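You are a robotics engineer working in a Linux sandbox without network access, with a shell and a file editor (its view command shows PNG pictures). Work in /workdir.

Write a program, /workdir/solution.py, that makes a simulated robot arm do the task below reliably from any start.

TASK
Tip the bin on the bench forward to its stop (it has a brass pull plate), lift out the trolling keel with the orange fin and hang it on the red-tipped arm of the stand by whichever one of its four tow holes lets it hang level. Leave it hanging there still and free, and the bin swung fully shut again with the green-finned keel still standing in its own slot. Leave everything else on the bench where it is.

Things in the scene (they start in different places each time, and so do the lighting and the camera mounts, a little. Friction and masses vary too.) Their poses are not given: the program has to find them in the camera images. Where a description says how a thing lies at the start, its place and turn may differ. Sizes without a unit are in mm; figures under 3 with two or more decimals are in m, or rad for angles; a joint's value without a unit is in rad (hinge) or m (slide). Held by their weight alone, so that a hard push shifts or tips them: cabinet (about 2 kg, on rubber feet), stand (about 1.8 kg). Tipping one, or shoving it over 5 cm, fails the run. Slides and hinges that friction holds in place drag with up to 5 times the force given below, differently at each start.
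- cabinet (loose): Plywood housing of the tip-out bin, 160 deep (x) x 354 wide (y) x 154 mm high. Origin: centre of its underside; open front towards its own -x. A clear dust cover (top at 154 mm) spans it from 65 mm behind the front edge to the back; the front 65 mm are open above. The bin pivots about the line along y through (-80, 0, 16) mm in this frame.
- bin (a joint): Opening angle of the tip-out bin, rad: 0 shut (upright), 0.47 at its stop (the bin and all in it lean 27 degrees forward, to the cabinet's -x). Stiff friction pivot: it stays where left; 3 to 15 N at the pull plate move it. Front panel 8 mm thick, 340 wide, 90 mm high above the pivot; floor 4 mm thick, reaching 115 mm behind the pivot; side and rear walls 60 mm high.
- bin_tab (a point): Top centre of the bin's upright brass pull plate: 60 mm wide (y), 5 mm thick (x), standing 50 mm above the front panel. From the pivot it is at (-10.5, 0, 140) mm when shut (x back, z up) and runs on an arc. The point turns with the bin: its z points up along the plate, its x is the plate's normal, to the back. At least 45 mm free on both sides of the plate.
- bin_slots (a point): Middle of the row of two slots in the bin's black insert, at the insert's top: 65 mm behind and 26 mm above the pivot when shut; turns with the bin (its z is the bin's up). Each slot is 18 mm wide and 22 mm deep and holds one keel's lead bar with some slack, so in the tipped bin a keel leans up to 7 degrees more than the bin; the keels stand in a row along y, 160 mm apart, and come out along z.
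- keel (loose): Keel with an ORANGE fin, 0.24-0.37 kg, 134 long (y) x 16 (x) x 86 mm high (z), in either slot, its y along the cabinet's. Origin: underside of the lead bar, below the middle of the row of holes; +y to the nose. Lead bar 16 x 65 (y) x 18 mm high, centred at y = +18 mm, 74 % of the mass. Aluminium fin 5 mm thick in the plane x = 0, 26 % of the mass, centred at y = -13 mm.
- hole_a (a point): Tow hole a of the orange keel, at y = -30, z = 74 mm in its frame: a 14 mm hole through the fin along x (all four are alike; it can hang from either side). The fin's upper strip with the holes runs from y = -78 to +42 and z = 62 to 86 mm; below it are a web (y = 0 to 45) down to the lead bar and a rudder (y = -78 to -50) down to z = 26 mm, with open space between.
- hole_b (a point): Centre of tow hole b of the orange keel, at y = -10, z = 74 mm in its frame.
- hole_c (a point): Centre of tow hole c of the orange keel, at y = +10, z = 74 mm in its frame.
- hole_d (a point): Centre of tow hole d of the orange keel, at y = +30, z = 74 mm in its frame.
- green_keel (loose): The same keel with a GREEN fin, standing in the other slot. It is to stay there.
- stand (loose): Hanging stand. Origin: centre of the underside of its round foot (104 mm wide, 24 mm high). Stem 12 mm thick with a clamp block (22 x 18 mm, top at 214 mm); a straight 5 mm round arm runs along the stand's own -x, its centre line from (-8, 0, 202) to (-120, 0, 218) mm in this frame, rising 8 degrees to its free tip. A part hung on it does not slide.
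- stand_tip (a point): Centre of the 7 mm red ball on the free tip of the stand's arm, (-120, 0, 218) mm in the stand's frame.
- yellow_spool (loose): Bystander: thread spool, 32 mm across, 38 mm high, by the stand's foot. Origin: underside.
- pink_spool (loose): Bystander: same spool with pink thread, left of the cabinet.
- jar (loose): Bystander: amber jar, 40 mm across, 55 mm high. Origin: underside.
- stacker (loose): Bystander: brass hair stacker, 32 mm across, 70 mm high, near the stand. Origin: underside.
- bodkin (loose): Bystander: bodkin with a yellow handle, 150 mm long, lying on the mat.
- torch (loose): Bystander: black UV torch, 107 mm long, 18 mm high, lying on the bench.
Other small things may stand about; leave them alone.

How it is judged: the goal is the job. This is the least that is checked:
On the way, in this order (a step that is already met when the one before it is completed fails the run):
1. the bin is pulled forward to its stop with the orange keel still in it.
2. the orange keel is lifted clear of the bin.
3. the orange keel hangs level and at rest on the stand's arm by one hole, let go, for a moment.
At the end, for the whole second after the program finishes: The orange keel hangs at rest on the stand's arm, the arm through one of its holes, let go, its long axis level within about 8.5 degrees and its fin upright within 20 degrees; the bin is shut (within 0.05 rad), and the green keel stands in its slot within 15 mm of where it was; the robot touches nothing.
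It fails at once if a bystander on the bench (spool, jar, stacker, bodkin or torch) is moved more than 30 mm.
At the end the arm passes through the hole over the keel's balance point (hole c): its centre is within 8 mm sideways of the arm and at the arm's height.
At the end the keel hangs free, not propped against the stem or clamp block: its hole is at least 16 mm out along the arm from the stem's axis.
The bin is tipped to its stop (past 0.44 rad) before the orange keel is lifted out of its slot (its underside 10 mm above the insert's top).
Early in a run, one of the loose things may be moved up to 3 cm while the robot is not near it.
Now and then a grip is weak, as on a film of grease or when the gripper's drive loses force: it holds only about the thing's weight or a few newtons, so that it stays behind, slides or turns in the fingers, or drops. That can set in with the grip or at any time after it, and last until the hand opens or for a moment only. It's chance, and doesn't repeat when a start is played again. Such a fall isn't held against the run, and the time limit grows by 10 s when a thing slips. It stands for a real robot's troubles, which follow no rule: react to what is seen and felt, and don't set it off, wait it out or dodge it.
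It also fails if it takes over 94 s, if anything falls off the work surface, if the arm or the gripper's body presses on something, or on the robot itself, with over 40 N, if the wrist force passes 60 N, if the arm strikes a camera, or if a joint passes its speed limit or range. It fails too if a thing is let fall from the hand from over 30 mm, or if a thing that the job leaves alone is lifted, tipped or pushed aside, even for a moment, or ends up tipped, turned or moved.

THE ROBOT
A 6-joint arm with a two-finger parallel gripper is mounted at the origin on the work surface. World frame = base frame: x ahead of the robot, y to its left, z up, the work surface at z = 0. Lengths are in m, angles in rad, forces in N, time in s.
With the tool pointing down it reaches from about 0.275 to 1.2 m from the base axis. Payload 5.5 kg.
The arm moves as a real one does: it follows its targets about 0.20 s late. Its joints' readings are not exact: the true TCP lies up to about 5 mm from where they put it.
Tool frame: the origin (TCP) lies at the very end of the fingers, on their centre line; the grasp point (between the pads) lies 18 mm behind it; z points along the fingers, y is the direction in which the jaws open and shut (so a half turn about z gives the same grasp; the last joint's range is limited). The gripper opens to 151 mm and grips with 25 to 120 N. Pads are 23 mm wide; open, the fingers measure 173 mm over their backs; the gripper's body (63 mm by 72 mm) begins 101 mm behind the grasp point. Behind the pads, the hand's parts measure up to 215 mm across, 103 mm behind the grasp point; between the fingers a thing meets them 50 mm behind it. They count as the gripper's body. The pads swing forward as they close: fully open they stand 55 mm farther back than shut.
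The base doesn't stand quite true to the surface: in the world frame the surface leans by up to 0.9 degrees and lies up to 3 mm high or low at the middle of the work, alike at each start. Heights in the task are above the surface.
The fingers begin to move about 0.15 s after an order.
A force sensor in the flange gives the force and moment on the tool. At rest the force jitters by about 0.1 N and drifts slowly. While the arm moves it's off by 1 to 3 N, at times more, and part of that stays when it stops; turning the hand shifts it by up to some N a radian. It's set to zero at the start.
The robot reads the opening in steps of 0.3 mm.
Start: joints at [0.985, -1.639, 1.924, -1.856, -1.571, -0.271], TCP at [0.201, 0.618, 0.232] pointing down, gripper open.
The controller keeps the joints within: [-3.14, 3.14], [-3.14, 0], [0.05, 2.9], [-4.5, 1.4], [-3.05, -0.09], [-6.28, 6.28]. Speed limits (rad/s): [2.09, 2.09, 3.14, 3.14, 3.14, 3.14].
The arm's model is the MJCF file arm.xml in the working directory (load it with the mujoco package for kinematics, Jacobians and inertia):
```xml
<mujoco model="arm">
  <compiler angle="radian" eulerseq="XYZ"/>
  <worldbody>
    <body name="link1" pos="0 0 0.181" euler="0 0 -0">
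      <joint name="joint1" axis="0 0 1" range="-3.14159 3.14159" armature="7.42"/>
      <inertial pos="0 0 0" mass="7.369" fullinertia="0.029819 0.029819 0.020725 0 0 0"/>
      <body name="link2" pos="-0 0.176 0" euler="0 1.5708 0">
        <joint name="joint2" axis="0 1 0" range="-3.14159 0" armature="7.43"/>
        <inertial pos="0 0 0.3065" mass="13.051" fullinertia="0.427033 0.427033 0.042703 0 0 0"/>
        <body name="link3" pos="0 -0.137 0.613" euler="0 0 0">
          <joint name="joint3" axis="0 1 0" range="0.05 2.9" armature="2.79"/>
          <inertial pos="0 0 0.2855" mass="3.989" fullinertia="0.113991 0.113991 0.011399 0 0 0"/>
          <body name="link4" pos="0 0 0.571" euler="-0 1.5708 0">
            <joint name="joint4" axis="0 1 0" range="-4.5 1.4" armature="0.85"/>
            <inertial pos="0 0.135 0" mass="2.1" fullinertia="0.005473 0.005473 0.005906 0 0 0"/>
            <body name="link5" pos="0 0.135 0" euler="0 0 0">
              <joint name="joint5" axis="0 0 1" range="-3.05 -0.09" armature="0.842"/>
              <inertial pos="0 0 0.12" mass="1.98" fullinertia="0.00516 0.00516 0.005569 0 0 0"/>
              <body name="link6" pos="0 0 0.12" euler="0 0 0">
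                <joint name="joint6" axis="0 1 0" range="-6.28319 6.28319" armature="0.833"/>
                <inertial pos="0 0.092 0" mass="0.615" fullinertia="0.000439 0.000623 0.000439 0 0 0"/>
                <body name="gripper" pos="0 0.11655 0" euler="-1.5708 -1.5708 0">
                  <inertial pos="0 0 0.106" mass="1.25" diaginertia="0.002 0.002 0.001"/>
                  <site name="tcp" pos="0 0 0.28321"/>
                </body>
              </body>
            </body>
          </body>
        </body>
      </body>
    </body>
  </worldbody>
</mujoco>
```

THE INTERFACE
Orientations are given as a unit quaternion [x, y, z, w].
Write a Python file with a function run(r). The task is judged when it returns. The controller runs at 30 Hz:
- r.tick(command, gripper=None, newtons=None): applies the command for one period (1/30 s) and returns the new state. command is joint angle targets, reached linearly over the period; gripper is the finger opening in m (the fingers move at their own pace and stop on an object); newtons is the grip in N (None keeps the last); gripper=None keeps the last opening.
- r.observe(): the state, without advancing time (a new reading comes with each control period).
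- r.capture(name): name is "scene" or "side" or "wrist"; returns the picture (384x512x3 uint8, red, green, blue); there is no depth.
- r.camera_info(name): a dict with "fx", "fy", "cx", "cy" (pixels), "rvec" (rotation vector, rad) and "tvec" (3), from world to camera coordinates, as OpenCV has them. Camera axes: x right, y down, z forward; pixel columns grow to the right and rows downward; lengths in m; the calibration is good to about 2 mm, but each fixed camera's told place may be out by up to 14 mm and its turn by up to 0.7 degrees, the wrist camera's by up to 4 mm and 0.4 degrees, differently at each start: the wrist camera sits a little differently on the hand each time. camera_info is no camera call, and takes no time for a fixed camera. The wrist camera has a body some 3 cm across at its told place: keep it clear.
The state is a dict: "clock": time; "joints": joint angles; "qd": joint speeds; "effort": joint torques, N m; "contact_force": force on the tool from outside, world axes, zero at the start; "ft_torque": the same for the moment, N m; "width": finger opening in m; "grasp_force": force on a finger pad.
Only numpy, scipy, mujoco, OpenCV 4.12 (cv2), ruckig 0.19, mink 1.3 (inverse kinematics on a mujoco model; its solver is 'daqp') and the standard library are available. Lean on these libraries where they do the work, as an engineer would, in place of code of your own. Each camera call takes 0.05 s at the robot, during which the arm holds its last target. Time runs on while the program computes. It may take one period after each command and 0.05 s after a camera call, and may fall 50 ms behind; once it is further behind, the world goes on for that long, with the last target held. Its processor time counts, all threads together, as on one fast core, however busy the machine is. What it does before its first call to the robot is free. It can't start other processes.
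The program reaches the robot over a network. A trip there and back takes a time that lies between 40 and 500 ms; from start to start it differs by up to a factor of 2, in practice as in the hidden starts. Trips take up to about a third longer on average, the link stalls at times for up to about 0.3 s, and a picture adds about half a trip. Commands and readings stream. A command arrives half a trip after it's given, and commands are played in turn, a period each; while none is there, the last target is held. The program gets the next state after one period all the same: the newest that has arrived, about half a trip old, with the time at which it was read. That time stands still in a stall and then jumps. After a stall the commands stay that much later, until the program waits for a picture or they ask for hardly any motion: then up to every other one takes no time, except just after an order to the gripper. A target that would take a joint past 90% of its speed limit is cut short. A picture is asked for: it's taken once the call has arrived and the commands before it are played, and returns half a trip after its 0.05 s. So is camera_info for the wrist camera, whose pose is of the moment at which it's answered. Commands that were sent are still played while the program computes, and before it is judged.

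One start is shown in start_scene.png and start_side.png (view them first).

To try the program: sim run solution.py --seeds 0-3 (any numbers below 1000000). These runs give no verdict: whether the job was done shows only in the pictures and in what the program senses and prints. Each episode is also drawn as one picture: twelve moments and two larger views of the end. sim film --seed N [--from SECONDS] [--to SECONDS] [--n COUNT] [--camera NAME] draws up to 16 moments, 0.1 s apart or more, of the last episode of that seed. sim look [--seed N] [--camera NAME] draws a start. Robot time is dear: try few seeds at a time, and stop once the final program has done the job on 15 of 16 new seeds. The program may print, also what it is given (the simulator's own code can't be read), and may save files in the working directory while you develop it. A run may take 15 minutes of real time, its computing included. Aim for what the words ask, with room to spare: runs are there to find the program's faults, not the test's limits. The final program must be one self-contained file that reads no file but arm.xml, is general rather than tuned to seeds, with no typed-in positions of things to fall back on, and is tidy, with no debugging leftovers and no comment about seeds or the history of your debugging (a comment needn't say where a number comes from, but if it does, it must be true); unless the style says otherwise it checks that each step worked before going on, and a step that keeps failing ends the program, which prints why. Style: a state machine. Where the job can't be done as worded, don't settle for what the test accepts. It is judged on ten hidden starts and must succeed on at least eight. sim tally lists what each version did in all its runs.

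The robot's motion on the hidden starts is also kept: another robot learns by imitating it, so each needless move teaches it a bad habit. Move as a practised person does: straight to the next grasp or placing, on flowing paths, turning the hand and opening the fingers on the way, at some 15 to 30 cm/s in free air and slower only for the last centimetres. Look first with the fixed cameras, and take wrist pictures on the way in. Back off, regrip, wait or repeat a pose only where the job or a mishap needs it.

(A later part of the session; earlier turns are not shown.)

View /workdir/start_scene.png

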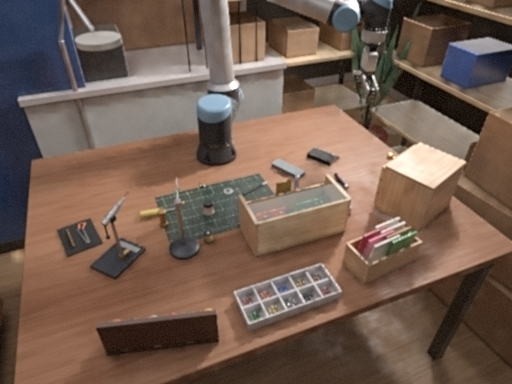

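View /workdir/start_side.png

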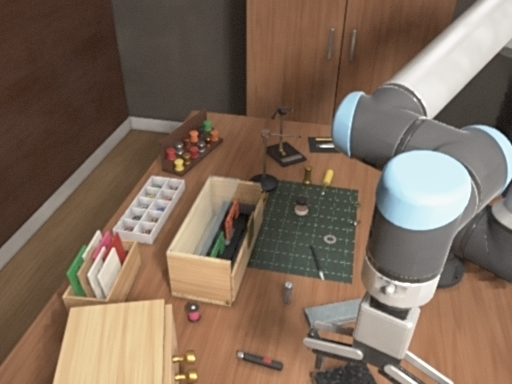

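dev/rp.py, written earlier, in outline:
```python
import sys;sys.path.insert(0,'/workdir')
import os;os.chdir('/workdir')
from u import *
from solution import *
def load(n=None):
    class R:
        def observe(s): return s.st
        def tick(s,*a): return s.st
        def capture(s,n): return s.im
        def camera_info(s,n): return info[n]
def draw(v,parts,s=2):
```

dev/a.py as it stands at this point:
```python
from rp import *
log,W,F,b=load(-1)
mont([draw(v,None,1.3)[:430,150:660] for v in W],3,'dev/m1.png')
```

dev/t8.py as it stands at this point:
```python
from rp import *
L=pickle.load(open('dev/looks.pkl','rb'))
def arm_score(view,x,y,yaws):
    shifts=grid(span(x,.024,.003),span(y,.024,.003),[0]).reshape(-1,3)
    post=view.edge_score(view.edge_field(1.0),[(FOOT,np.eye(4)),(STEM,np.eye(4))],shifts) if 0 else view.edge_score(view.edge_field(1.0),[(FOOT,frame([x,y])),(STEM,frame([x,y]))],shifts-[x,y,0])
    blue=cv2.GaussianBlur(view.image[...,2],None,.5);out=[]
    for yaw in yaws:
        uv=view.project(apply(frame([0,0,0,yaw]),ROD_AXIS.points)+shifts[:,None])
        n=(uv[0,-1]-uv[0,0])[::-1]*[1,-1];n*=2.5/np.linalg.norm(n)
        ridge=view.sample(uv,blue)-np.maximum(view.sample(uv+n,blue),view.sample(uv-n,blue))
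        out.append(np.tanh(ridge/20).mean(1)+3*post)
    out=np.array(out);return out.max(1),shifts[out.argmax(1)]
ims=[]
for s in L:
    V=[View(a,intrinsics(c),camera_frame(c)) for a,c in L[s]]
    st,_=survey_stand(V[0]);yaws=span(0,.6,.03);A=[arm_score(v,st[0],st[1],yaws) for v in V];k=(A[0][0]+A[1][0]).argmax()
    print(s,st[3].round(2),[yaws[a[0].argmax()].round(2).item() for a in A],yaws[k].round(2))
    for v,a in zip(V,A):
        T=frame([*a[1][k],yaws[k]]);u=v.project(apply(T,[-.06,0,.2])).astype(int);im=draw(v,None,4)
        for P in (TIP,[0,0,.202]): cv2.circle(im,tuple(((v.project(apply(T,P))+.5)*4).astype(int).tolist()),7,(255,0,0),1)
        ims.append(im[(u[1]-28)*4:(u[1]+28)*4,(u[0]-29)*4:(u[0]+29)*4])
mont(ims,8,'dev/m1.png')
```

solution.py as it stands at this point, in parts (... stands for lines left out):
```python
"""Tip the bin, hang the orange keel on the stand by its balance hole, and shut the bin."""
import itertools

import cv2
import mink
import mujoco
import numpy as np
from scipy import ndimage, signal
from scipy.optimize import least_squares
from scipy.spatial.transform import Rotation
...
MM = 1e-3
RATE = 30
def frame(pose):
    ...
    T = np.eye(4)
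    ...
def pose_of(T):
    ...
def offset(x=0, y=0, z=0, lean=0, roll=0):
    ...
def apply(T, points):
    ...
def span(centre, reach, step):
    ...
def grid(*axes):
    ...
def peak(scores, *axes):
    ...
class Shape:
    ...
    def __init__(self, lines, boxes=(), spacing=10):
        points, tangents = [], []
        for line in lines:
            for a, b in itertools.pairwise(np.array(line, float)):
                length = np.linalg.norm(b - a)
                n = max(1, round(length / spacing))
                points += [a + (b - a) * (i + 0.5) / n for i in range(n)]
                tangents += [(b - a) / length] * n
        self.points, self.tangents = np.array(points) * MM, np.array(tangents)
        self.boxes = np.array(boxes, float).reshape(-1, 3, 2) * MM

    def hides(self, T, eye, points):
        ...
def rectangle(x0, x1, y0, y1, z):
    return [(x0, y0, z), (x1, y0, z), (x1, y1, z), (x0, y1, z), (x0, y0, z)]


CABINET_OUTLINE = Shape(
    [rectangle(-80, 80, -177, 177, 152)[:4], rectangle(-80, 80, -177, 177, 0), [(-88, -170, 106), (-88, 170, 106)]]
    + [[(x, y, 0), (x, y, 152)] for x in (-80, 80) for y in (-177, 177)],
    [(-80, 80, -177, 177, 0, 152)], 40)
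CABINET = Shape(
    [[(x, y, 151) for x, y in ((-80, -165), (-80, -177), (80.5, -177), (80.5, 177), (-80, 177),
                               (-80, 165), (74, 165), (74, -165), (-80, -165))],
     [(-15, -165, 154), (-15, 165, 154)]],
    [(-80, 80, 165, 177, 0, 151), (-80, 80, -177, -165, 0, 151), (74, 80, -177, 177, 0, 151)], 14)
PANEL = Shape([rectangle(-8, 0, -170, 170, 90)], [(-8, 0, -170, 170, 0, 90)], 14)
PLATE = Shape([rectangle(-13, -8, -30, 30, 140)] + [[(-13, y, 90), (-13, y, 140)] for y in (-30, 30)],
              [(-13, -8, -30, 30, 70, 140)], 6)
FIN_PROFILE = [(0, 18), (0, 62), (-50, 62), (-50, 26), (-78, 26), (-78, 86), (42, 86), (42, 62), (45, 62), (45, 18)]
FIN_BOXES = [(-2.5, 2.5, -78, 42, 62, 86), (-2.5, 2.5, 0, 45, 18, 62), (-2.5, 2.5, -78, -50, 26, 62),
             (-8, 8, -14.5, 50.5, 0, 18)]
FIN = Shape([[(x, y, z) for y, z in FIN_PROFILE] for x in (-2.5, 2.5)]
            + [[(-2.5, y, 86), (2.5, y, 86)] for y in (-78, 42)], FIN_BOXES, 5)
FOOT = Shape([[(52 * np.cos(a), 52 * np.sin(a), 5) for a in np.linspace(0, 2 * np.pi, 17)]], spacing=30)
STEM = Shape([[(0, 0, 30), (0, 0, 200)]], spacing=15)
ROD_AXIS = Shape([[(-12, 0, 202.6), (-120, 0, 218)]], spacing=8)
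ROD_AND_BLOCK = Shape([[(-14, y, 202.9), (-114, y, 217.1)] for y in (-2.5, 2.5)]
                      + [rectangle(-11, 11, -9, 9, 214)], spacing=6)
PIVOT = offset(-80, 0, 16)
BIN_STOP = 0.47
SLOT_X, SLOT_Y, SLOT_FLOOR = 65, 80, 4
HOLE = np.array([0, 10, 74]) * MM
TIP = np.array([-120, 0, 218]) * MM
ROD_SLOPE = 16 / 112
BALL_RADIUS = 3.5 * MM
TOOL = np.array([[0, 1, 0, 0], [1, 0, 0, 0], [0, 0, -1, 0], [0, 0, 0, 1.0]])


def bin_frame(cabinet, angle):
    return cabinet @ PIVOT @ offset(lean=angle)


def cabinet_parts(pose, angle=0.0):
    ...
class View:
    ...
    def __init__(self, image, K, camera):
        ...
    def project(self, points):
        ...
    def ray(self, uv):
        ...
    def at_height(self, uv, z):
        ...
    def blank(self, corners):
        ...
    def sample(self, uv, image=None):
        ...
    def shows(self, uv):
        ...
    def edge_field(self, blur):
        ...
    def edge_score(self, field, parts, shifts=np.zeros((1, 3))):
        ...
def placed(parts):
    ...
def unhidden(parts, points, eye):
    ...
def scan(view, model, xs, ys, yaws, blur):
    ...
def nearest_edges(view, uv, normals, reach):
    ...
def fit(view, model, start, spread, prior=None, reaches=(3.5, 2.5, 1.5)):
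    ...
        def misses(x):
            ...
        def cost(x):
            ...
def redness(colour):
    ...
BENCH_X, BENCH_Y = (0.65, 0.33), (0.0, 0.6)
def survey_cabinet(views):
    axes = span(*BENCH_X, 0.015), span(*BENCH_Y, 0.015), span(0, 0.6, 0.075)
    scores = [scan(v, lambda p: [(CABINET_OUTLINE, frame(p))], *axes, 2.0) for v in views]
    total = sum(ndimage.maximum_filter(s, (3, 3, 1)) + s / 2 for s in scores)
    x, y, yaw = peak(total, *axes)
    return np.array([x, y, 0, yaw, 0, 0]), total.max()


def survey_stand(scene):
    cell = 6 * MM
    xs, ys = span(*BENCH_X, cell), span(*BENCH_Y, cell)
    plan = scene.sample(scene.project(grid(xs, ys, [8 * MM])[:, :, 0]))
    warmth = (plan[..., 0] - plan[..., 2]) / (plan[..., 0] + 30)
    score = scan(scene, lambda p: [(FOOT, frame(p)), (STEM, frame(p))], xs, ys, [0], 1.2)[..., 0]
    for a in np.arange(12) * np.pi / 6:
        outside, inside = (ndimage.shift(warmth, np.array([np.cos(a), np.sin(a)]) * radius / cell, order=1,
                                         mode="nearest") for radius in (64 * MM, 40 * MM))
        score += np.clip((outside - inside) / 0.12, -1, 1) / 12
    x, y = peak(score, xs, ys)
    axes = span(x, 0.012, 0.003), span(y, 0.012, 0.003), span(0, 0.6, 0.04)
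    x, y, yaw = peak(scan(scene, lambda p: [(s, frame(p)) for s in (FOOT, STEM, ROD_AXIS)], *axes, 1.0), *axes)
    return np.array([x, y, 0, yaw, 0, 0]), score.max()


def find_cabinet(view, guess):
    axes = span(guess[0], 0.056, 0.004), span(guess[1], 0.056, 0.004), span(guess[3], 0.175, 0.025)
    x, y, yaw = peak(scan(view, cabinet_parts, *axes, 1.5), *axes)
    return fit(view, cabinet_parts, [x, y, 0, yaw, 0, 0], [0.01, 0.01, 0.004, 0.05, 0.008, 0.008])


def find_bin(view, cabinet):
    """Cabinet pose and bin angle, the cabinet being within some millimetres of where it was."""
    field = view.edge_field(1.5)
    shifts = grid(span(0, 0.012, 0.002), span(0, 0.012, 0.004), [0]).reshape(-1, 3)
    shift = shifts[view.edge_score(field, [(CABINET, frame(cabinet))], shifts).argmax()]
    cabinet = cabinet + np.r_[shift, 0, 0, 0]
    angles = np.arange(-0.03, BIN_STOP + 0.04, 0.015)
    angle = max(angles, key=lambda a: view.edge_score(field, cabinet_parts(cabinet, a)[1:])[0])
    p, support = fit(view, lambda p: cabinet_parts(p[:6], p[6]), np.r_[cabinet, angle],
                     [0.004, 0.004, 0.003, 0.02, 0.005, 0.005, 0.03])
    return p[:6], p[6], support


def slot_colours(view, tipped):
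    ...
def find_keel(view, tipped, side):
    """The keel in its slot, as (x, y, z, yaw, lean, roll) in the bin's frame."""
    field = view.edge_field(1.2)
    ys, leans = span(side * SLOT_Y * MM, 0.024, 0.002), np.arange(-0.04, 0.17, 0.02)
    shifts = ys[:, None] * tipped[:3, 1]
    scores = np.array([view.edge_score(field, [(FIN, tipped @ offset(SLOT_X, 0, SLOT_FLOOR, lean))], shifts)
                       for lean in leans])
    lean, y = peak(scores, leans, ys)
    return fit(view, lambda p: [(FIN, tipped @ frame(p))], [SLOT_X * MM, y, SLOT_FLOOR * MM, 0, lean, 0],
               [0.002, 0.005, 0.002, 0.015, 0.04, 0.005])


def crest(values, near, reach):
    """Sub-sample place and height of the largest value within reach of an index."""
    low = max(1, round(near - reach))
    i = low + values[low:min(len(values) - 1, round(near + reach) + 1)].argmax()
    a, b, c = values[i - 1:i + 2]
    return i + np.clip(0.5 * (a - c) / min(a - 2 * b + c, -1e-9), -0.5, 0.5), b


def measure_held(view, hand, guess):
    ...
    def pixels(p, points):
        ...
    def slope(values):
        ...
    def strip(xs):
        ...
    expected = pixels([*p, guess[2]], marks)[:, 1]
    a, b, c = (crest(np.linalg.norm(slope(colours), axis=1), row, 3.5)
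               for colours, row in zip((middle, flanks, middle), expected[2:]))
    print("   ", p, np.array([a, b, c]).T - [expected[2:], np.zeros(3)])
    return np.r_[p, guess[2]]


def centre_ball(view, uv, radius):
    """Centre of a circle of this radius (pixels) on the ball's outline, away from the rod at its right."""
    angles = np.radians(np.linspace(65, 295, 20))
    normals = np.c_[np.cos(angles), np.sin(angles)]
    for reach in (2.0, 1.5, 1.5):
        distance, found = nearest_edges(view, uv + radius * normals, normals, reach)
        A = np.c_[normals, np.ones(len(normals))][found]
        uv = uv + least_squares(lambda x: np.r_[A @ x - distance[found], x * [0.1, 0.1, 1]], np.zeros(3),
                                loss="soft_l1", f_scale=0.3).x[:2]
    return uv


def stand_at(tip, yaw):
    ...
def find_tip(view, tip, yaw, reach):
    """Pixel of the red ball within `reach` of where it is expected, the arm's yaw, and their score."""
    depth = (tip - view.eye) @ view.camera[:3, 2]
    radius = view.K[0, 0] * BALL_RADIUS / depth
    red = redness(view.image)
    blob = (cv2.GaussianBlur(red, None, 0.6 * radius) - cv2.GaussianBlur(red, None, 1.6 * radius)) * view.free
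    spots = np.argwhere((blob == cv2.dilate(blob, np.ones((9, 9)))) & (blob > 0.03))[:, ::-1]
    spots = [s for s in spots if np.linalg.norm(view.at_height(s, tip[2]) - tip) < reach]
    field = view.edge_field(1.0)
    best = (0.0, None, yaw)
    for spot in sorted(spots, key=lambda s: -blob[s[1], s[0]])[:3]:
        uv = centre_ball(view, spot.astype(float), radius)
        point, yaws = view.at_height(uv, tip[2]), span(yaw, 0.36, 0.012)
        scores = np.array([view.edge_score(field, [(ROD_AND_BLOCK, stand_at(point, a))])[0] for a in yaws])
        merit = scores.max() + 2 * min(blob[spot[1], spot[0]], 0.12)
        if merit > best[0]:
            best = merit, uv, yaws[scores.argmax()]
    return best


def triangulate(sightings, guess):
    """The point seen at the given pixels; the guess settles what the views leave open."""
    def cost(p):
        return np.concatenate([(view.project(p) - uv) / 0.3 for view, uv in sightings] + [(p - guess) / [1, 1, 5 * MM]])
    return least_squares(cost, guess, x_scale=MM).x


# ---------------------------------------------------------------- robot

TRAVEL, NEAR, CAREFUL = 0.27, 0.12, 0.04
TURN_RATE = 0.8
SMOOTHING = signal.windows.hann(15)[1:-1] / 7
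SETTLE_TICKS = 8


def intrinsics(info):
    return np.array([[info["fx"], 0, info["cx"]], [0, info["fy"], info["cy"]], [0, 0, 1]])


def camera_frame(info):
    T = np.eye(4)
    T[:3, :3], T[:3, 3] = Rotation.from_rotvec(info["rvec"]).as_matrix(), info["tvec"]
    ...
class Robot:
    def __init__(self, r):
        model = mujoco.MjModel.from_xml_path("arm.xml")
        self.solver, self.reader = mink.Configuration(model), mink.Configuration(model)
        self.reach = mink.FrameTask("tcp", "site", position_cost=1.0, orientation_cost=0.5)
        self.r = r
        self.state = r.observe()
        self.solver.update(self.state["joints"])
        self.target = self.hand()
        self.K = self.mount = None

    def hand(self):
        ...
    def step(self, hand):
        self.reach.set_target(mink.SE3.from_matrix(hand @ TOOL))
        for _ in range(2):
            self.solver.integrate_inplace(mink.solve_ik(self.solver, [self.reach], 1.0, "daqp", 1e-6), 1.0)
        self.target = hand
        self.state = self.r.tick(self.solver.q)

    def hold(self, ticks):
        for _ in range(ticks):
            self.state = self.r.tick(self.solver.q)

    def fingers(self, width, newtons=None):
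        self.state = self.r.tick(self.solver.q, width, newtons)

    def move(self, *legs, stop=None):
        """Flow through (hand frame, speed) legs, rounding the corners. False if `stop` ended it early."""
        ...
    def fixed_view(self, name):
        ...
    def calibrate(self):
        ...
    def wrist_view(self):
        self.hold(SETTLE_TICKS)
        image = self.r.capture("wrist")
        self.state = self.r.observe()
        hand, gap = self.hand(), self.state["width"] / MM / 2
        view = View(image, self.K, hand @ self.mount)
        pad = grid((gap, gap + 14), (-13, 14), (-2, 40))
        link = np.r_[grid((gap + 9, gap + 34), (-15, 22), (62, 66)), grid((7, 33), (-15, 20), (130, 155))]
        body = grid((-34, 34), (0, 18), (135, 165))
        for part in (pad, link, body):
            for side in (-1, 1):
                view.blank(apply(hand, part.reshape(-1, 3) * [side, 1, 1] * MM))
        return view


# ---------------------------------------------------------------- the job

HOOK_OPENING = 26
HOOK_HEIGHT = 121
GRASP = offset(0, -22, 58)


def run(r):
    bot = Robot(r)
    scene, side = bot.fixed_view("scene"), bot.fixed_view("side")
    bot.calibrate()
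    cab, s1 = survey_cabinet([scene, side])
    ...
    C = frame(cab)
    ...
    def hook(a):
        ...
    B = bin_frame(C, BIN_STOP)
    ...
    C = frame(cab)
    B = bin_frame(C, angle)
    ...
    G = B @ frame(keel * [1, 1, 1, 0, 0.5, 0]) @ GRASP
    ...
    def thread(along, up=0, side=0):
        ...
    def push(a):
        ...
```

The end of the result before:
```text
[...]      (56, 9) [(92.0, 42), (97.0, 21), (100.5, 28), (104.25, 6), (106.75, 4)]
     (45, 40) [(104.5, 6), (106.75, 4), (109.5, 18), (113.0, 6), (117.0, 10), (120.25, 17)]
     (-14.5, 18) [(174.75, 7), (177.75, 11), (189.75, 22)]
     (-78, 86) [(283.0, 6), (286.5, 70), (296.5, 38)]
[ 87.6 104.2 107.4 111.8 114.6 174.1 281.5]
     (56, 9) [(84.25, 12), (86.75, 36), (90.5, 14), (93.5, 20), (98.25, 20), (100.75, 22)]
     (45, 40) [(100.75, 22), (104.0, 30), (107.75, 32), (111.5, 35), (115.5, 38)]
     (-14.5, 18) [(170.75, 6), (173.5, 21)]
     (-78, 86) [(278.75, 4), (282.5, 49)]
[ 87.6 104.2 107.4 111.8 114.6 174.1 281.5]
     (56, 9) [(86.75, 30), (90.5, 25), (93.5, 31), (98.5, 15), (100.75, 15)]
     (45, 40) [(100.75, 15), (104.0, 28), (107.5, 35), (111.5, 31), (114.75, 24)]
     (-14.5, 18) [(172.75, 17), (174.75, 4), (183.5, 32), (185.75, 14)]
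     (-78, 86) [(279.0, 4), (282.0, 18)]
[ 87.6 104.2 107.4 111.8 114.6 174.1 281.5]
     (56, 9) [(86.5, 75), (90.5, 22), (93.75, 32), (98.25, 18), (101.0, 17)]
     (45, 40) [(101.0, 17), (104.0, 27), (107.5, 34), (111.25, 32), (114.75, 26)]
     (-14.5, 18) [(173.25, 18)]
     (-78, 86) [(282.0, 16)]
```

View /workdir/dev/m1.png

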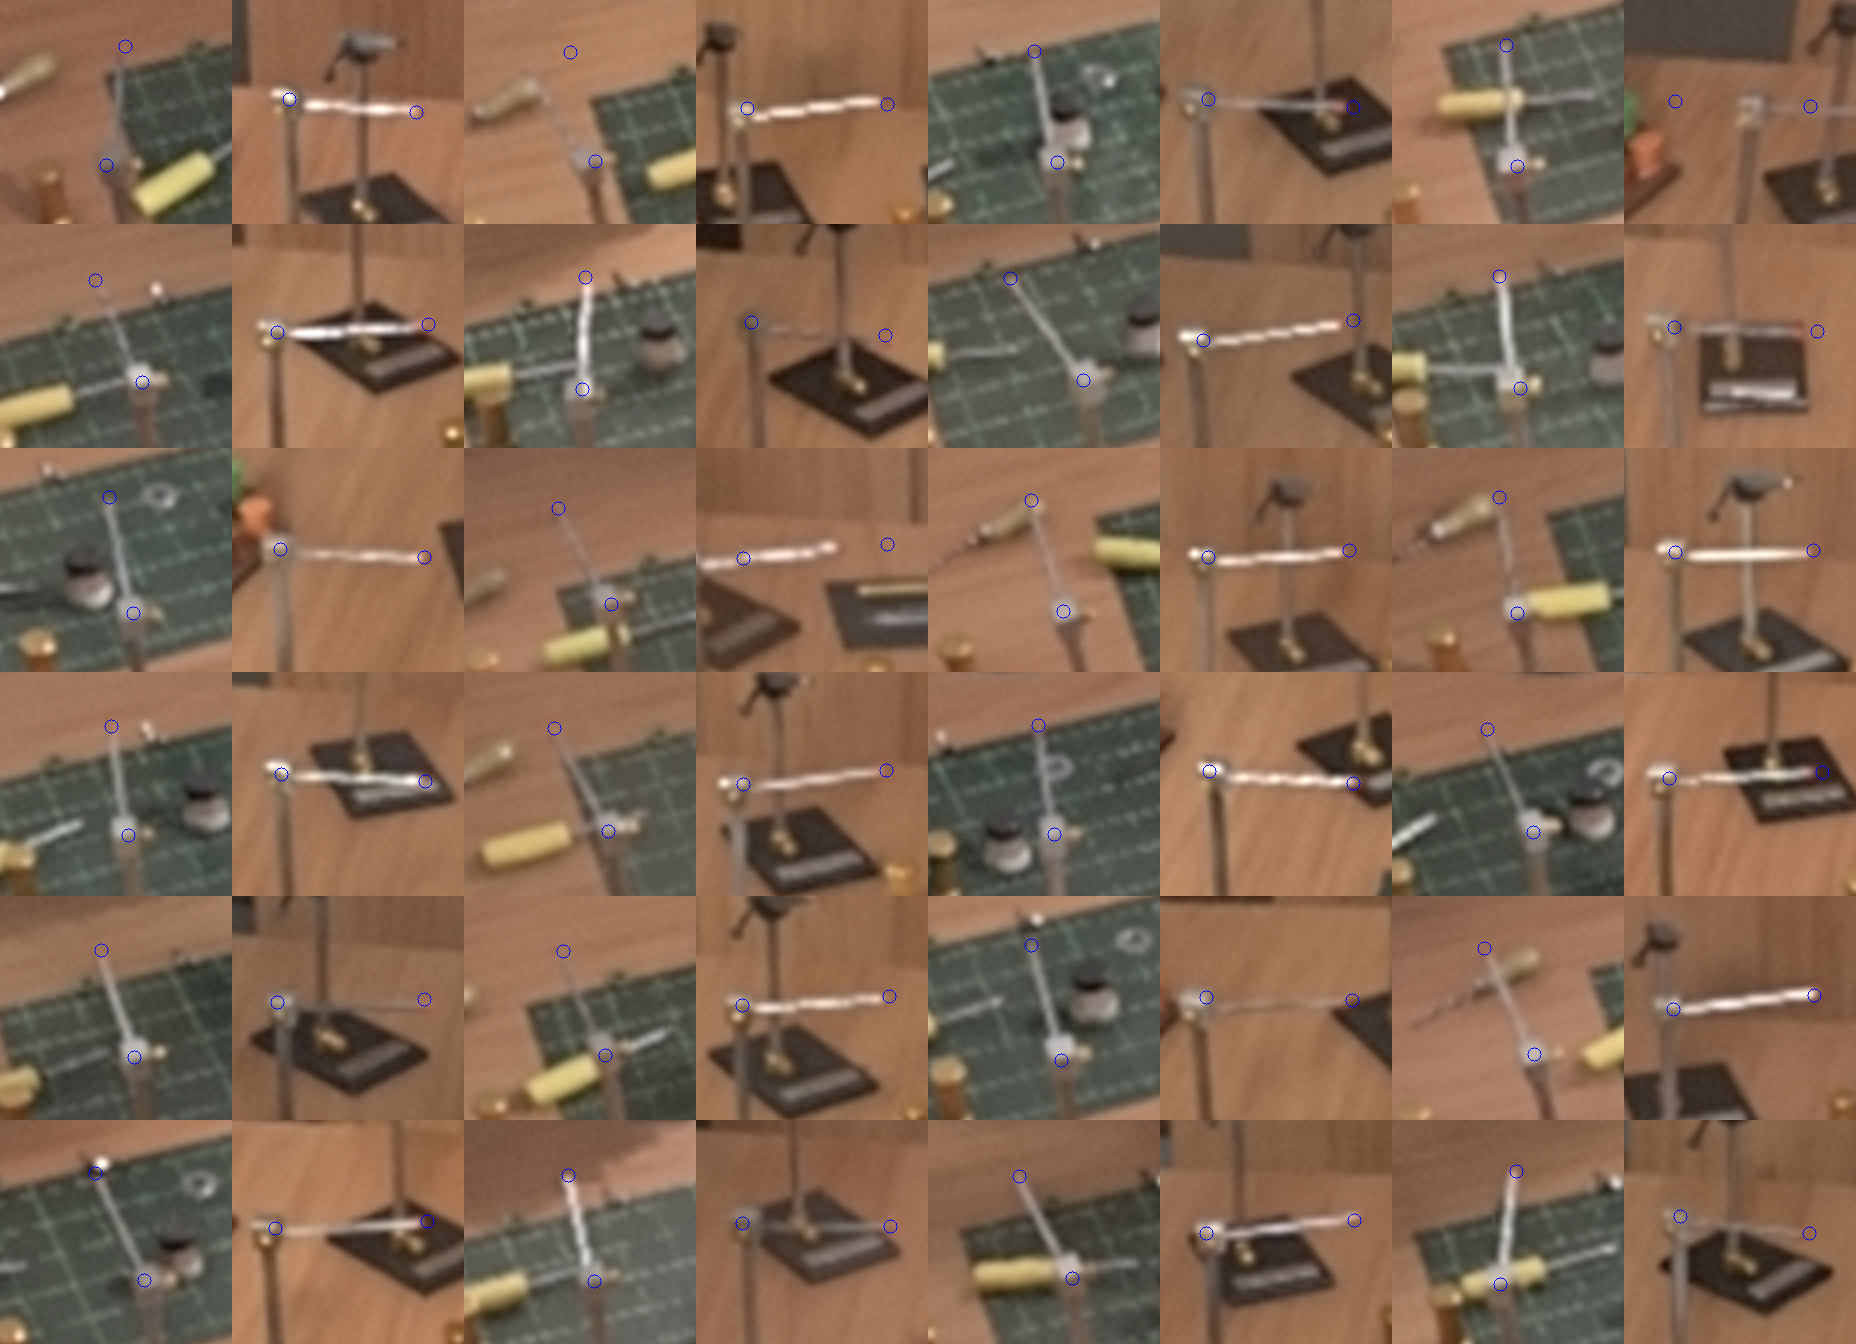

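```bash
cd /workdir; python - <<'E'
s=open('solution.py').read()
def rep(a,b,c=1):
    global s
    assert a in s,a
    s=s.replace(a,b)
def between(a,b,new):
    global s
    i=s.index(a);j=s.index(b,i) if b else len(s);s=s[:i]+new+s[j:]
rep('''                length = np.linalg.norm(b - a)
                n = max(1, round(length / spacing))
''','''                n = max(1, round(np.linalg.norm((b - a) / spacing)))
''')
rep("[(b - a) / length] * n","[(b - a) / np.linalg.norm(b - a)] * n")
rep("(74, 80, -177, 177, 0, 151)], 14)","(74, 80, -177, 177, 0, 151)], (6, 16, 16))")
rep("[(-13, -8, -30, 30, 70, 140)], 6)","[(-13, -8, -30, 30, 70, 140)], (1.5, 6, 8))")
rep("FIN_BOXES, 5)","FIN_BOXES, (1.2, 6, 6))")
between("def survey_stand(","def find_cabinet(",'''def stand_post(pose):
    return [(FOOT, frame(pose)), (STEM, frame(pose))]


def survey_stand(views):
    """The foot is found as a grey disc on wood in the first view, the arm as a pale line in all."""
    scene, cell = views[0], 6 * MM
    xs, ys = span(*BENCH_X, cell), span(*BENCH_Y, cell)
    plan = scene.sample(scene.project(grid(xs, ys, [8 * MM])[:, :, 0]))
    warmth = (plan[..., 0] - plan[..., 2]) / (plan[..., 0] + 30)
    score = scan(scene, stand_post, xs, ys, [0], 1.2)[..., 0]
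    for a in np.arange(12) * np.pi / 6:
        outside, inside = (ndimage.shift(warmth, np.array([np.cos(a), np.sin(a)]) * radius / cell, order=1,
                                         mode="nearest") for radius in (64 * MM, 40 * MM))
        score += np.clip((outside - inside) / 0.12, -1, 1) / 12
    x, y = peak(score, xs, ys)

    yaws, evidence = span(0, 0.6, 0.03), 0
    for view, reach in zip(views, (0.012, 0.04)):
        xs, ys = span(x, reach, 0.004), span(y, reach, 0.004)
        post = scan(view, stand_post, xs, ys, [0], 1.0).ravel()
        blue, places = view.image[..., 2].copy(), grid(xs, ys, [0]).reshape(-1, 1, 3)
        lines = []
        for yaw in yaws:
            uv = view.project(apply(frame([0, 0, 0, yaw]), ROD_AXIS.points) + places)
            across = (uv[0, -1] - uv[0, 0])[::-1] * [1, -1]
            across *= 2.5 / np.linalg.norm(across)
            ridge = view.sample(uv, blue) - np.maximum(view.sample(uv + across, blue), view.sample(uv - across, blue))
            lines.append((np.tanh(ridge / 30).mean(1) + post).max())
        evidence += np.array(lines)
    return np.array([x, y, 0, yaws[evidence.argmax()], 0, 0]), score.max()


''')
rep("span(0, 0.012, 0.002), span(0, 0.012, 0.004), [0]","span(0, 0.03, 0.0025), span(0, 0.018, 0.003), [0]")
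rep("[0.002, 0.005, 0.002, 0.015, 0.04, 0.005]","[0.001, 0.005, 0.001, 0.015, 0.04, 0.005]")
between("def crest(","def centre_ball(",'''def orangeness(colour):
    return colour @ np.array([1, -1.5, 0.5], np.float32)


def measure_held(view, hand):
    """Pose in the hand of the keel, which the camera sees edge-on, and how well the picture bears it out.

    The tail of the fin gives one ray. The steps at the fin's nose and the two ends of the lead bar
    then give the place along that ray and the roll. Returns None if the fin's ends aren't there.
    """
    local = View(view.image, view.K, np.linalg.inv(hand) @ view.camera)
    rows = np.arange(0, len(view.image) - 1, 0.25)

    def slopes(xs, z):
        columns = []
        for x in xs:
            u, v = local.project(np.array([(x, 60, z), (x, -50, z)]) * MM).T
            columns.append(np.c_[np.polyval(np.polyfit(v, u, 1), rows), rows])
        return 4 * ndimage.gaussian_filter1d(local.sample(np.array(columns)).mean(0), 2.5, axis=0, order=1)

    def crest(values, row, reach):
        i = np.where(abs(rows - row) < reach, values, -np.inf).argmax()
        return rows[i], values[i]

    middle, flanks = slopes([-1, 0, 1], 15), slopes([-6, -5, 5, 6], -40)
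    rise = ndimage.gaussian_filter1d(orangeness(middle), 3)
    middle, flanks = np.linalg.norm(middle, axis=1), np.linalg.norm(flanks, axis=1)
    nominal = local.project(apply(np.linalg.inv(GRASP), np.array([(0, 45, 18), (0, -78, 86)]) * MM))
    (nose, nose_rise), (tail, tail_fall) = crest(rise, nominal[0, 1], 16), crest(-rise, nominal[1, 1] - 4, 16)
    if min(nose_rise, tail_fall) < 3:
        return None, 0.0
    tail, _ = crest(middle, tail, 2)

    marks = np.array([(45, 18), (45, 62), (42, 62), (42, 86), (58.8, 9), (-13.8, 18), (-78, 86)]) * MM
    ys, rolls = span(-GRASP[1, 3], 0.014, 0.0002), span(0, 0.3, 0.005)
    cos, sin = np.cos(rolls)[:, None], np.sin(rolls)[:, None]
    y = ys[:, None, None] + marks[:, 0] * cos - marks[:, 1] * sin
    z = marks[:, 0] * sin + marks[:, 1] * cos
    ray = local.ray([nominal[1, 0], tail])
    zs = local.eye[2] + (y[..., -1] - local.eye[1]) * ray[2] / ray[1] - z[:, -1]
    at = local.project(np.stack([0 * y, y, z + zs[..., None]], -1))[..., 1]
    steps = at[..., :4]
    hidden_by = np.minimum.accumulate(steps[..., ::-1], -1)[..., ::-1]
    apart = np.clip(np.diff(hidden_by, append=np.inf) / 2.5, 0, 1)
    score = ((apart * np.tanh(np.interp(steps, rows, middle) / 30)).sum(-1)
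             + 1.5 * np.tanh(np.interp(at[..., 4], rows, middle) / 30)
             + 1.5 * np.tanh(np.interp(at[..., 5], rows, flanks) / 20)
             - 0.2 * (hidden_by[..., 0] - nose) ** 2)
    i, j = np.unravel_index(score.argmax(), score.shape)
    print("     held", np.array([ys[i] / MM, zs[i, j] / MM, rolls[j]]), score[i, j], nose - at[i, j, 0], nose_rise, tail_fall)
    return frame([0, ys[i], zs[i, j], 0, 0, rolls[j]]), score[i, j]


''')
rep("span(yaw, 0.36, 0.012)","span(yaw, 0.54, 0.012)")
between("def triangulate(","# ---------------------------------------------------------------- robot",'''def triangulate(earlier, latest):
    """The point on the latest (view, pixel) ray that the earlier one sees, and by how far the rays miss."""
    (a, uv_a), (b, uv_b) = earlier, latest
    rays = np.c_[b.ray(uv_b), -a.ray(uv_a)]
    lengths = np.linalg.lstsq(rays, a.eye - b.eye)[0]
    return b.eye + lengths[0] * rays[:, 0], np.linalg.norm(rays @ lengths - (a.eye - b.eye))


def orange_at(view, T, points):
    """How orange the picture is at points (mm) of a frame."""
    colour = view.sample(view.project(apply(T, np.reshape(points, (1, -1, 3)) * MM)))[0]
    return redness(colour)


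''')
rep("GRASP = offset(0, -22, 58)\n","")
rep("TOOL = np.array(","GRASP = offset(0, -22, 58)\nTOOL = np.array(")
rep('''        self.target = hand
        self.state = self.r.tick(self.solver.q)
''','''        self.target = hand
        periods = int(np.ceil(max(abs(self.solver.q - before) * RATE / JOINT_SPEEDS) + 1e-9))
        for q in np.linspace(before, self.solver.q, periods + 1)[1:]:
            self.tick(q)

    def tick(self, q, width=None, newtons=None):
        self.state = self.r.tick(q, width, newtons)
        self.forces.append(self.state["contact_force"])

    def force(self):
        return np.mean(self.forces, 0)
''')
rep("        self.reach.set_target(","        before = self.solver.q\n        self.reach.set_target(")
rep("            self.state = self.r.tick(self.solver.q)\n","            self.tick(self.solver.q)\n")
rep("        self.state = self.r.tick(self.solver.q, width, newtons)\n",'''        self.tick(self.solver.q, width * MM, newtons)

    def pinch(self):
        """Close the fingers; True if they grip something."""
        self.fingers(0, GRIP_NEWTONS)
        for _ in range(2 * RATE):
            self.hold(1)
            if self.state["grasp_force"] > GRIP_NEWTONS / 2:
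                break
        self.hold(2)
        return not self.empty()

    def empty(self):
        return self.state["width"] < 0.8 * MM

    def let_go(self, width):
        """Open the fingers, allowing them the time to come clear before the arm next moves."""
        self.fingers(width)
        self.hold(4)

    def bumped(self, direction, newtons):
        """A stop condition: the force along a direction has grown by this much from what it is now."""
        start = self.force()
        return lambda: (self.force() - start) @ direction > newtons
''')
rep("        self.K = self.mount = None\n","        self.forces = collections.deque([self.state[\"contact_force\"]], maxlen=3)\n        self.K = self.mount = None\n")
rep("import itertools","import collections\nimport itertools")
rep("SETTLE_TICKS = 8\n","SETTLE_TICKS = 8\nJOINT_SPEEDS = 0.75 * np.array([2.09, 2.09, 3.14, 3.14, 3.14, 3.14])\nGRIP_NEWTONS = 80\n")
rep('''        self.state = self.r.observe()
        hand, gap''','''        self.state = self.r.observe()
        self.forces.extend([self.state["contact_force"]])
        hand, gap''')
between("HOOK_OPENING = 26",None,'''OPENING, RELEASE_OPENING = 26, 36
PINCH_HEIGHT = 114
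ROD_DEPTH = 30
TRIES = 3


class Setback(Exception):
    """A step didn't work: why, and the state from which to try again."""

    def __init__(self, why, resume):
        super().__init__(why)
        self.resume = resume


class Job:
    """The state machine. Each state is a method that returns the next state or raises a Setback."""

    def __init__(self, robot):
        self.bot = robot
        self.cabinet = self.angle = self.slot = self.keel = self.held = None
        self.tip = self.rod_yaw = self.sighting = None
        self.lead_in = []
        self.setbacks = collections.Counter()

    def run(self):
        state = self.survey
        while state:
            try:
                print("%.1f" % self.bot.state["clock"], state.__name__)
                state = state()
            except Setback as setback:
                self.setbacks[state.__name__] += 1
                print(f"{state.__name__}: {setback}")
                if setback.resume is None or self.setbacks[state.__name__] >= TRIES:
                    print(f"giving up: {setback}")
                    return
                state = setback.resume
        print("done: the keel hangs level and the bin is shut")

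    def go(self, *legs, stop=None):
        """Move, starting with the way out that the last state left, so that the two flow together."""
        legs, self.lead_in = self.lead_in + list(legs), []
        return self.bot.move(*legs, stop=stop)

    def bin(self, angle=None):
        return bin_frame(frame(self.cabinet), self.angle if angle is None else angle)

    def overlook(self):
        return frame(self.cabinet) @ offset(-125, -10, 245)

    def on_rod(self, along, aside=0, up=0, yaw=None):
        """Hand frame that has the keel level, its hole `along` mm down the rod's line from the ball."""
        hole = apply(frame([*self.tip, self.rod_yaw]), np.array([along, aside, up - along * ROD_SLOPE]) * MM)
        return frame([*hole, self.rod_yaw if yaw is None else yaw]) @ frame(-HOLE) @ np.linalg.inv(self.held)

    def survey(self):
        views = [self.bot.fixed_view(name) for name in ("scene", "side")]
        self.bot.calibrate()
        self.cabinet, cabinet_score = survey_cabinet(views)
        stand, stand_score = survey_stand(views)
        print("    ", self.cabinet, cabinet_score, stand, stand_score, self.bot.mount[:3, 3])
        if cabinet_score < 0.3 or stand_score < 0.6:
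            raise Setback("the fixed cameras don't show both the cabinet and the stand", self.survey)
        self.tip, self.rod_yaw = apply(frame(stand), TIP), stand[3]
        self.bot.fingers(OPENING, GRIP_NEWTONS)
        return self.locate_cabinet

    def locate_cabinet(self):
        self.go((self.overlook(), TRAVEL))
        view = self.bot.wrist_view()
        self.cabinet, support = find_cabinet(view, self.cabinet)
        self.angle = 0.0
        colours = slot_colours(view, self.bin())
        print("    ", self.cabinet, support, colours)
        if support < 0.55 or abs(colours[1] - colours[0]) < 0.05:
            raise Setback("no clear view of the cabinet and its keels", self.locate_cabinet)
        self.slot = (-1, 1)[colours.argmax()]
        return self.tip_bin

    def tip_bin(self):
        """Pinch the plate and turn with the bin, bearing down so that the cabinet doesn't slide."""
        def plate(angle, up=0):
            return self.bin(angle) @ offset(-10.5, 0, PINCH_HEIGHT + up)

        start, end = self.angle, BIN_STOP + 0.035
        if not self.go((plate(start, 45), TRAVEL), (plate(start), NEAR), stop=self.bot.bumped(UP, 12)):
            self.lead_in = [(plate(start, 50), NEAR)]
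            raise Setback("a finger struck something at the pull plate", self.locate_cabinet)
        if self.bot.pinch():
            self.go((plate(start, -3.5), 0.02),
                    *[(plate(a, -3.5 + 3 * a), 0.07) for a in np.linspace(start, end - 0.05, 9)[1:]],
                    (plate(end, -2), 0.025))
            self.bot.hold(6)
            start = end
        self.bot.let_go(OPENING)
        self.lead_in = [(plate(start, 38), NEAR)]
        return self.locate_keel

    def locate_keel(self):
        self.go((self.bin(BIN_STOP) @ offset(25, self.slot * SLOT_Y - 52, 165), TRAVEL))
        view = self.bot.wrist_view()
        cabinet, angle, support = find_bin(view, self.cabinet)
        print("    ", cabinet, angle, support)
        if support < 0.5:
            raise Setback("no clear view of the bin", self.locate_keel)
        self.cabinet, self.angle = cabinet, angle
        if angle < BIN_STOP - 0.02:
            raise Setback(f"the bin stands at {angle:.2f} rad, short of its stop", self.tip_bin)
        keel, support = find_keel(view, self.bin(), self.slot)
        colour = np.median(orange_at(view, self.bin() @ frame(keel), grid([0], span(-18, 50, 5), [86])))
        print("    ", keel, support, colour)
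        if support < 0.5 or colour < 0:
            raise Setback("the orange keel isn't standing in its slot", self.locate_keel)
        self.keel = self.bin() @ frame(keel * [1, 1, 1, 0, 0.5, 0])
        return self.grasp_keel

    def grasp_keel(self):
        grasp = self.keel @ GRASP @ offset(z=-3)
        arrived = self.go((grasp @ offset(z=48), TRAVEL), (grasp, NEAR), stop=self.bot.bumped(grasp[:3, 2], 10))
        if not (arrived and self.bot.pinch()):
            self.bot.let_go(OPENING)
            self.lead_in = [(grasp @ offset(z=48), NEAR)]
            raise Setback("the fingers missed the fin", self.locate_keel)
        self.held = np.linalg.inv(GRASP)
        y = (np.linalg.inv(frame(self.cabinet)) @ grasp)[1, 3] / MM
        self.lead_in = [(grasp @ offset(z=25), 0.08), (grasp @ offset(z=85), 0.2),
                        (frame(self.cabinet) @ offset(-110, y - 10, 245, 0.15), TRAVEL)]
        return self.sight_stand

    def carry(self, *legs):
        if not self.go(*legs, stop=self.bot.empty):
            raise Setback("the keel slid out of the fingers", self.find_lost_keel)

    def look_with_keel(self, reach):
        """One wrist picture for both the keel's seat in the hand and the stand's red ball."""
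        view = self.bot.wrist_view()
        if self.bot.empty():
            raise Setback("the keel slid out of the fingers", self.find_lost_keel)
        held, score = measure_held(view, self.bot.hand())
        if held is None or score < 1 or abs(pose_of(held)[5]) > 0.1:
            raise Setback("the keel has turned in the fingers", self.find_lost_keel)
        self.held = held
        score, uv, yaw = find_tip(view, self.tip, self.rod_yaw, reach)
        print("    ", score, uv, yaw, self.bot.state["grasp_force"])
        if score < 0.3:
            raise Setback("the stand's red tip isn't in view", self.sight_stand)
        self.rod_yaw = yaw
        return view, uv

    def sight_stand(self):
        self.carry((self.on_rod(-100, -20, 5), TRAVEL))
        view, uv = self.sighting = self.look_with_keel(0.09)
        self.tip = view.at_height(uv, TIP[2])
        return self.aim

    def aim(self):
        """Come up to the ball without turning the hand, so that the two sightings give its height."""
        hand = self.bot.target.copy()
        hand[:3, 3] += apply(frame([*self.tip, self.rod_yaw]), [-22 * MM, 0, 3 * MM]) - apply(hand @ self.held, HOLE)
        self.carry((hand, 0.15))
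        tip, miss = triangulate(self.sighting, self.look_with_keel(0.04))
        print("    ", tip, miss)
        if miss > 3 * MM or abs(tip[2] - TIP[2]) > 12 * MM:
            raise Setback("the two sightings of the red tip disagree", self.sight_stand)
        self.tip = tip
        return self.thread

    def thread(self):
        sag = self.bot.target @ np.linalg.inv(self.bot.hand())
        legs = [(self.on_rod(-10), CAREFUL), (self.on_rod(7), 0.022), (self.on_rod(ROD_DEPTH - 4), 0.05),
                (self.on_rod(ROD_DEPTH, up=-3.5), CAREFUL)]
        blocked = self.bot.bumped(-frame([0, 0, 0, self.rod_yaw])[:3, 0], 2.0)
        through = self.go(*[(sag @ T, speed) for T, speed in legs], stop=lambda: blocked() or self.bot.empty())
        if through:
            view = self.bot.wrist_view()
            score, uv, _ = find_tip(view, self.tip, self.rod_yaw, 0.02)
            fin = orange_at(view, self.bot.hand() @ self.held, grid([0], span(10, 8, 1), [86])).min()
            print("    ", score, uv is not None and view.at_height(uv, self.tip[2]) - self.tip, fin, self.bot.force())
            through = uv is not None and np.linalg.norm(view.at_height(uv, self.tip[2]) - self.tip) < 6 * MM and fin > 0.04
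        if not through:
            self.lead_in = [(self.on_rod(-15), CAREFUL)]
            raise Setback("the ball didn't pass through the hole", self.sight_stand)
        return self.release

    def release(self):
        self.bot.let_go(RELEASE_OPENING)
        view = self.bot.wrist_view()
        fin = orange_at(view, self.bot.hand() @ self.held, grid(span(0, 6, 1), span(10, 20, 4), [86]))
        fin = np.median(fin.reshape(13, -1).max(0))
        print("    ", fin)
        self.lead_in = [(self.bot.target @ offset(z=48), NEAR)]
        if fin < 0.08:
            raise Setback("the keel didn't stay on the rod", self.find_lost_keel)
        return self.shut_bin

    def shut_bin(self):
        """Push the plate's top edge back along its arc with the inside of the near finger."""
        def push(angle):
            return self.bin(angle) @ offset(-13, 0, 140, -angle) @ offset(RELEASE_OPENING / 2, 0, -16)

        start = push(self.angle + 0.07)
        side = np.clip((np.linalg.inv(start) @ self.bot.target)[1, 3] / MM, -40, 40)
        self.go((start @ offset(0, side, 85), TRAVEL), (start @ offset(z=35), TRAVEL), (start, NEAR),
                *[(push(a), 0.08) for a in np.linspace(self.angle + 0.07, 0.04, 9)[1:]], (push(-0.015), 0.03))
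        self.bot.hold(4)
        self.lead_in = [(push(0.04), CAREFUL), (push(0.06) @ offset(z=32), NEAR)]
        return self.check

    def check(self):
        self.go((self.overlook() @ offset(z=-30), TRAVEL))
        view = self.bot.wrist_view()
        cabinet, angle, support = find_bin(view, self.cabinet)
        print("    ", cabinet, angle, support)
        if support < 0.5:
            raise Setback("no clear view of the bin", self.check)
        self.cabinet, self.angle = cabinet, angle
        if angle > 0.03:
            raise Setback(f"the bin is still {angle:.2f} rad open", self.shut_bin)
        self.bot.fixed_view("scene")
        return None

    def find_lost_keel(self):
        self.bot.wrist_view(), self.bot.fixed_view("scene"), self.bot.fixed_view("side")
        self.bot.hold(30)
        self.bot.wrist_view(), self.bot.fixed_view("scene"), self.bot.fixed_view("side")
        raise Setback("lost", None)


def run(r):
    np.set_printoptions(precision=4, suppress=True, linewidth=200)
    Job(Robot(r)).run()
''')
rep("RATE = 30\n","RATE = 30\nUP = np.array([0, 0, 1])\n")
open('solution.py','w').write(s)
E
cat > dev/a.py <<'E'
from rp import *
for n,idx in (('2183930',(2,3,4,5)),('2187095',(2,3,4,5))):
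  log,W,F,b=load(n)
  print(survey_stand(F[:2]),find_cabinet(W[0],survey_cabinet(F[:2])[0]))
  for i in idx:
    h,s=measure_held(W[i],W[i].hand)
    if h is not None: print(orange_at(W[i],W[i].hand@h,grid([0],span(10,8,1),[86])).min())
L=pickle.load(open('dev/looks.pkl','rb'))
print([survey_stand([View(a,intrinsics(c),camera_frame(c)) for a,c in L[s]])[0][3].round(2).item() for s in L])
E
python dev/a.py
```

```text
(array([ 0.602, -0.366,  0.   , -0.3  ,  0.   ,  0.   ]), np.float32(1.4017009)) (array([ 0.602 ,  0.1087,  0.0002,  0.2329,  0.0109, -0.0047]), np.float64(0.9253731343283582))
     held [ 16.8    -65.6087  -0.025 ] 2.5065819230049327 0.46107930956326015 8.036273 8.047099
0.11820983
     held [ 18.     -64.3117  -0.01  ] 4.4698103745300015 0.4670252219462583 7.543223 7.4524727
0.1179012
     held [ 18.     -64.0031  -0.01  ] 3.732039304586887 0.6927025919318623 7.220172 12.282809
0.120022394
     held [ 17.6    -64.9552  -0.015 ] 3.4921415050506646 0.39806678894687764 7.3490458 7.1006274
0.015144508
(array([ 0.566, -0.354,  0.   ,  0.21 ,  0.   ,  0.   ]), np.float32(1.423151)) (array([ 0.5624,  0.0313,  0.0006, -0.1598,  0.0026, -0.0084]), np.float64(0.9230769230769231))
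     held [ 22.     -63.6468   0.    ] 4.99880624027463 1.3881112169204357 7.8814526 10.5240555
0.11627735
     held [ 22.4    -63.6827   0.    ] 4.705179185630964 0.8937017372471274 7.3912096 4.8596263
0.12447126
     held [ 22.2    -63.9793   0.    ] 5.178647080188866 1.1601527502283204 7.5371075 4.428706
0.12434071
[-0.3, 0.24, -0.18, -0.18, -0.03, -0.3, 0.21, -0.21, -0.18, 0.12, -0.03, -0.09, -0.21, 0.12, -0.24, 0.03, -0.06, 0.0, -0.09, 0.09, 0.03, -0.12, 0.12, -0.33]
```

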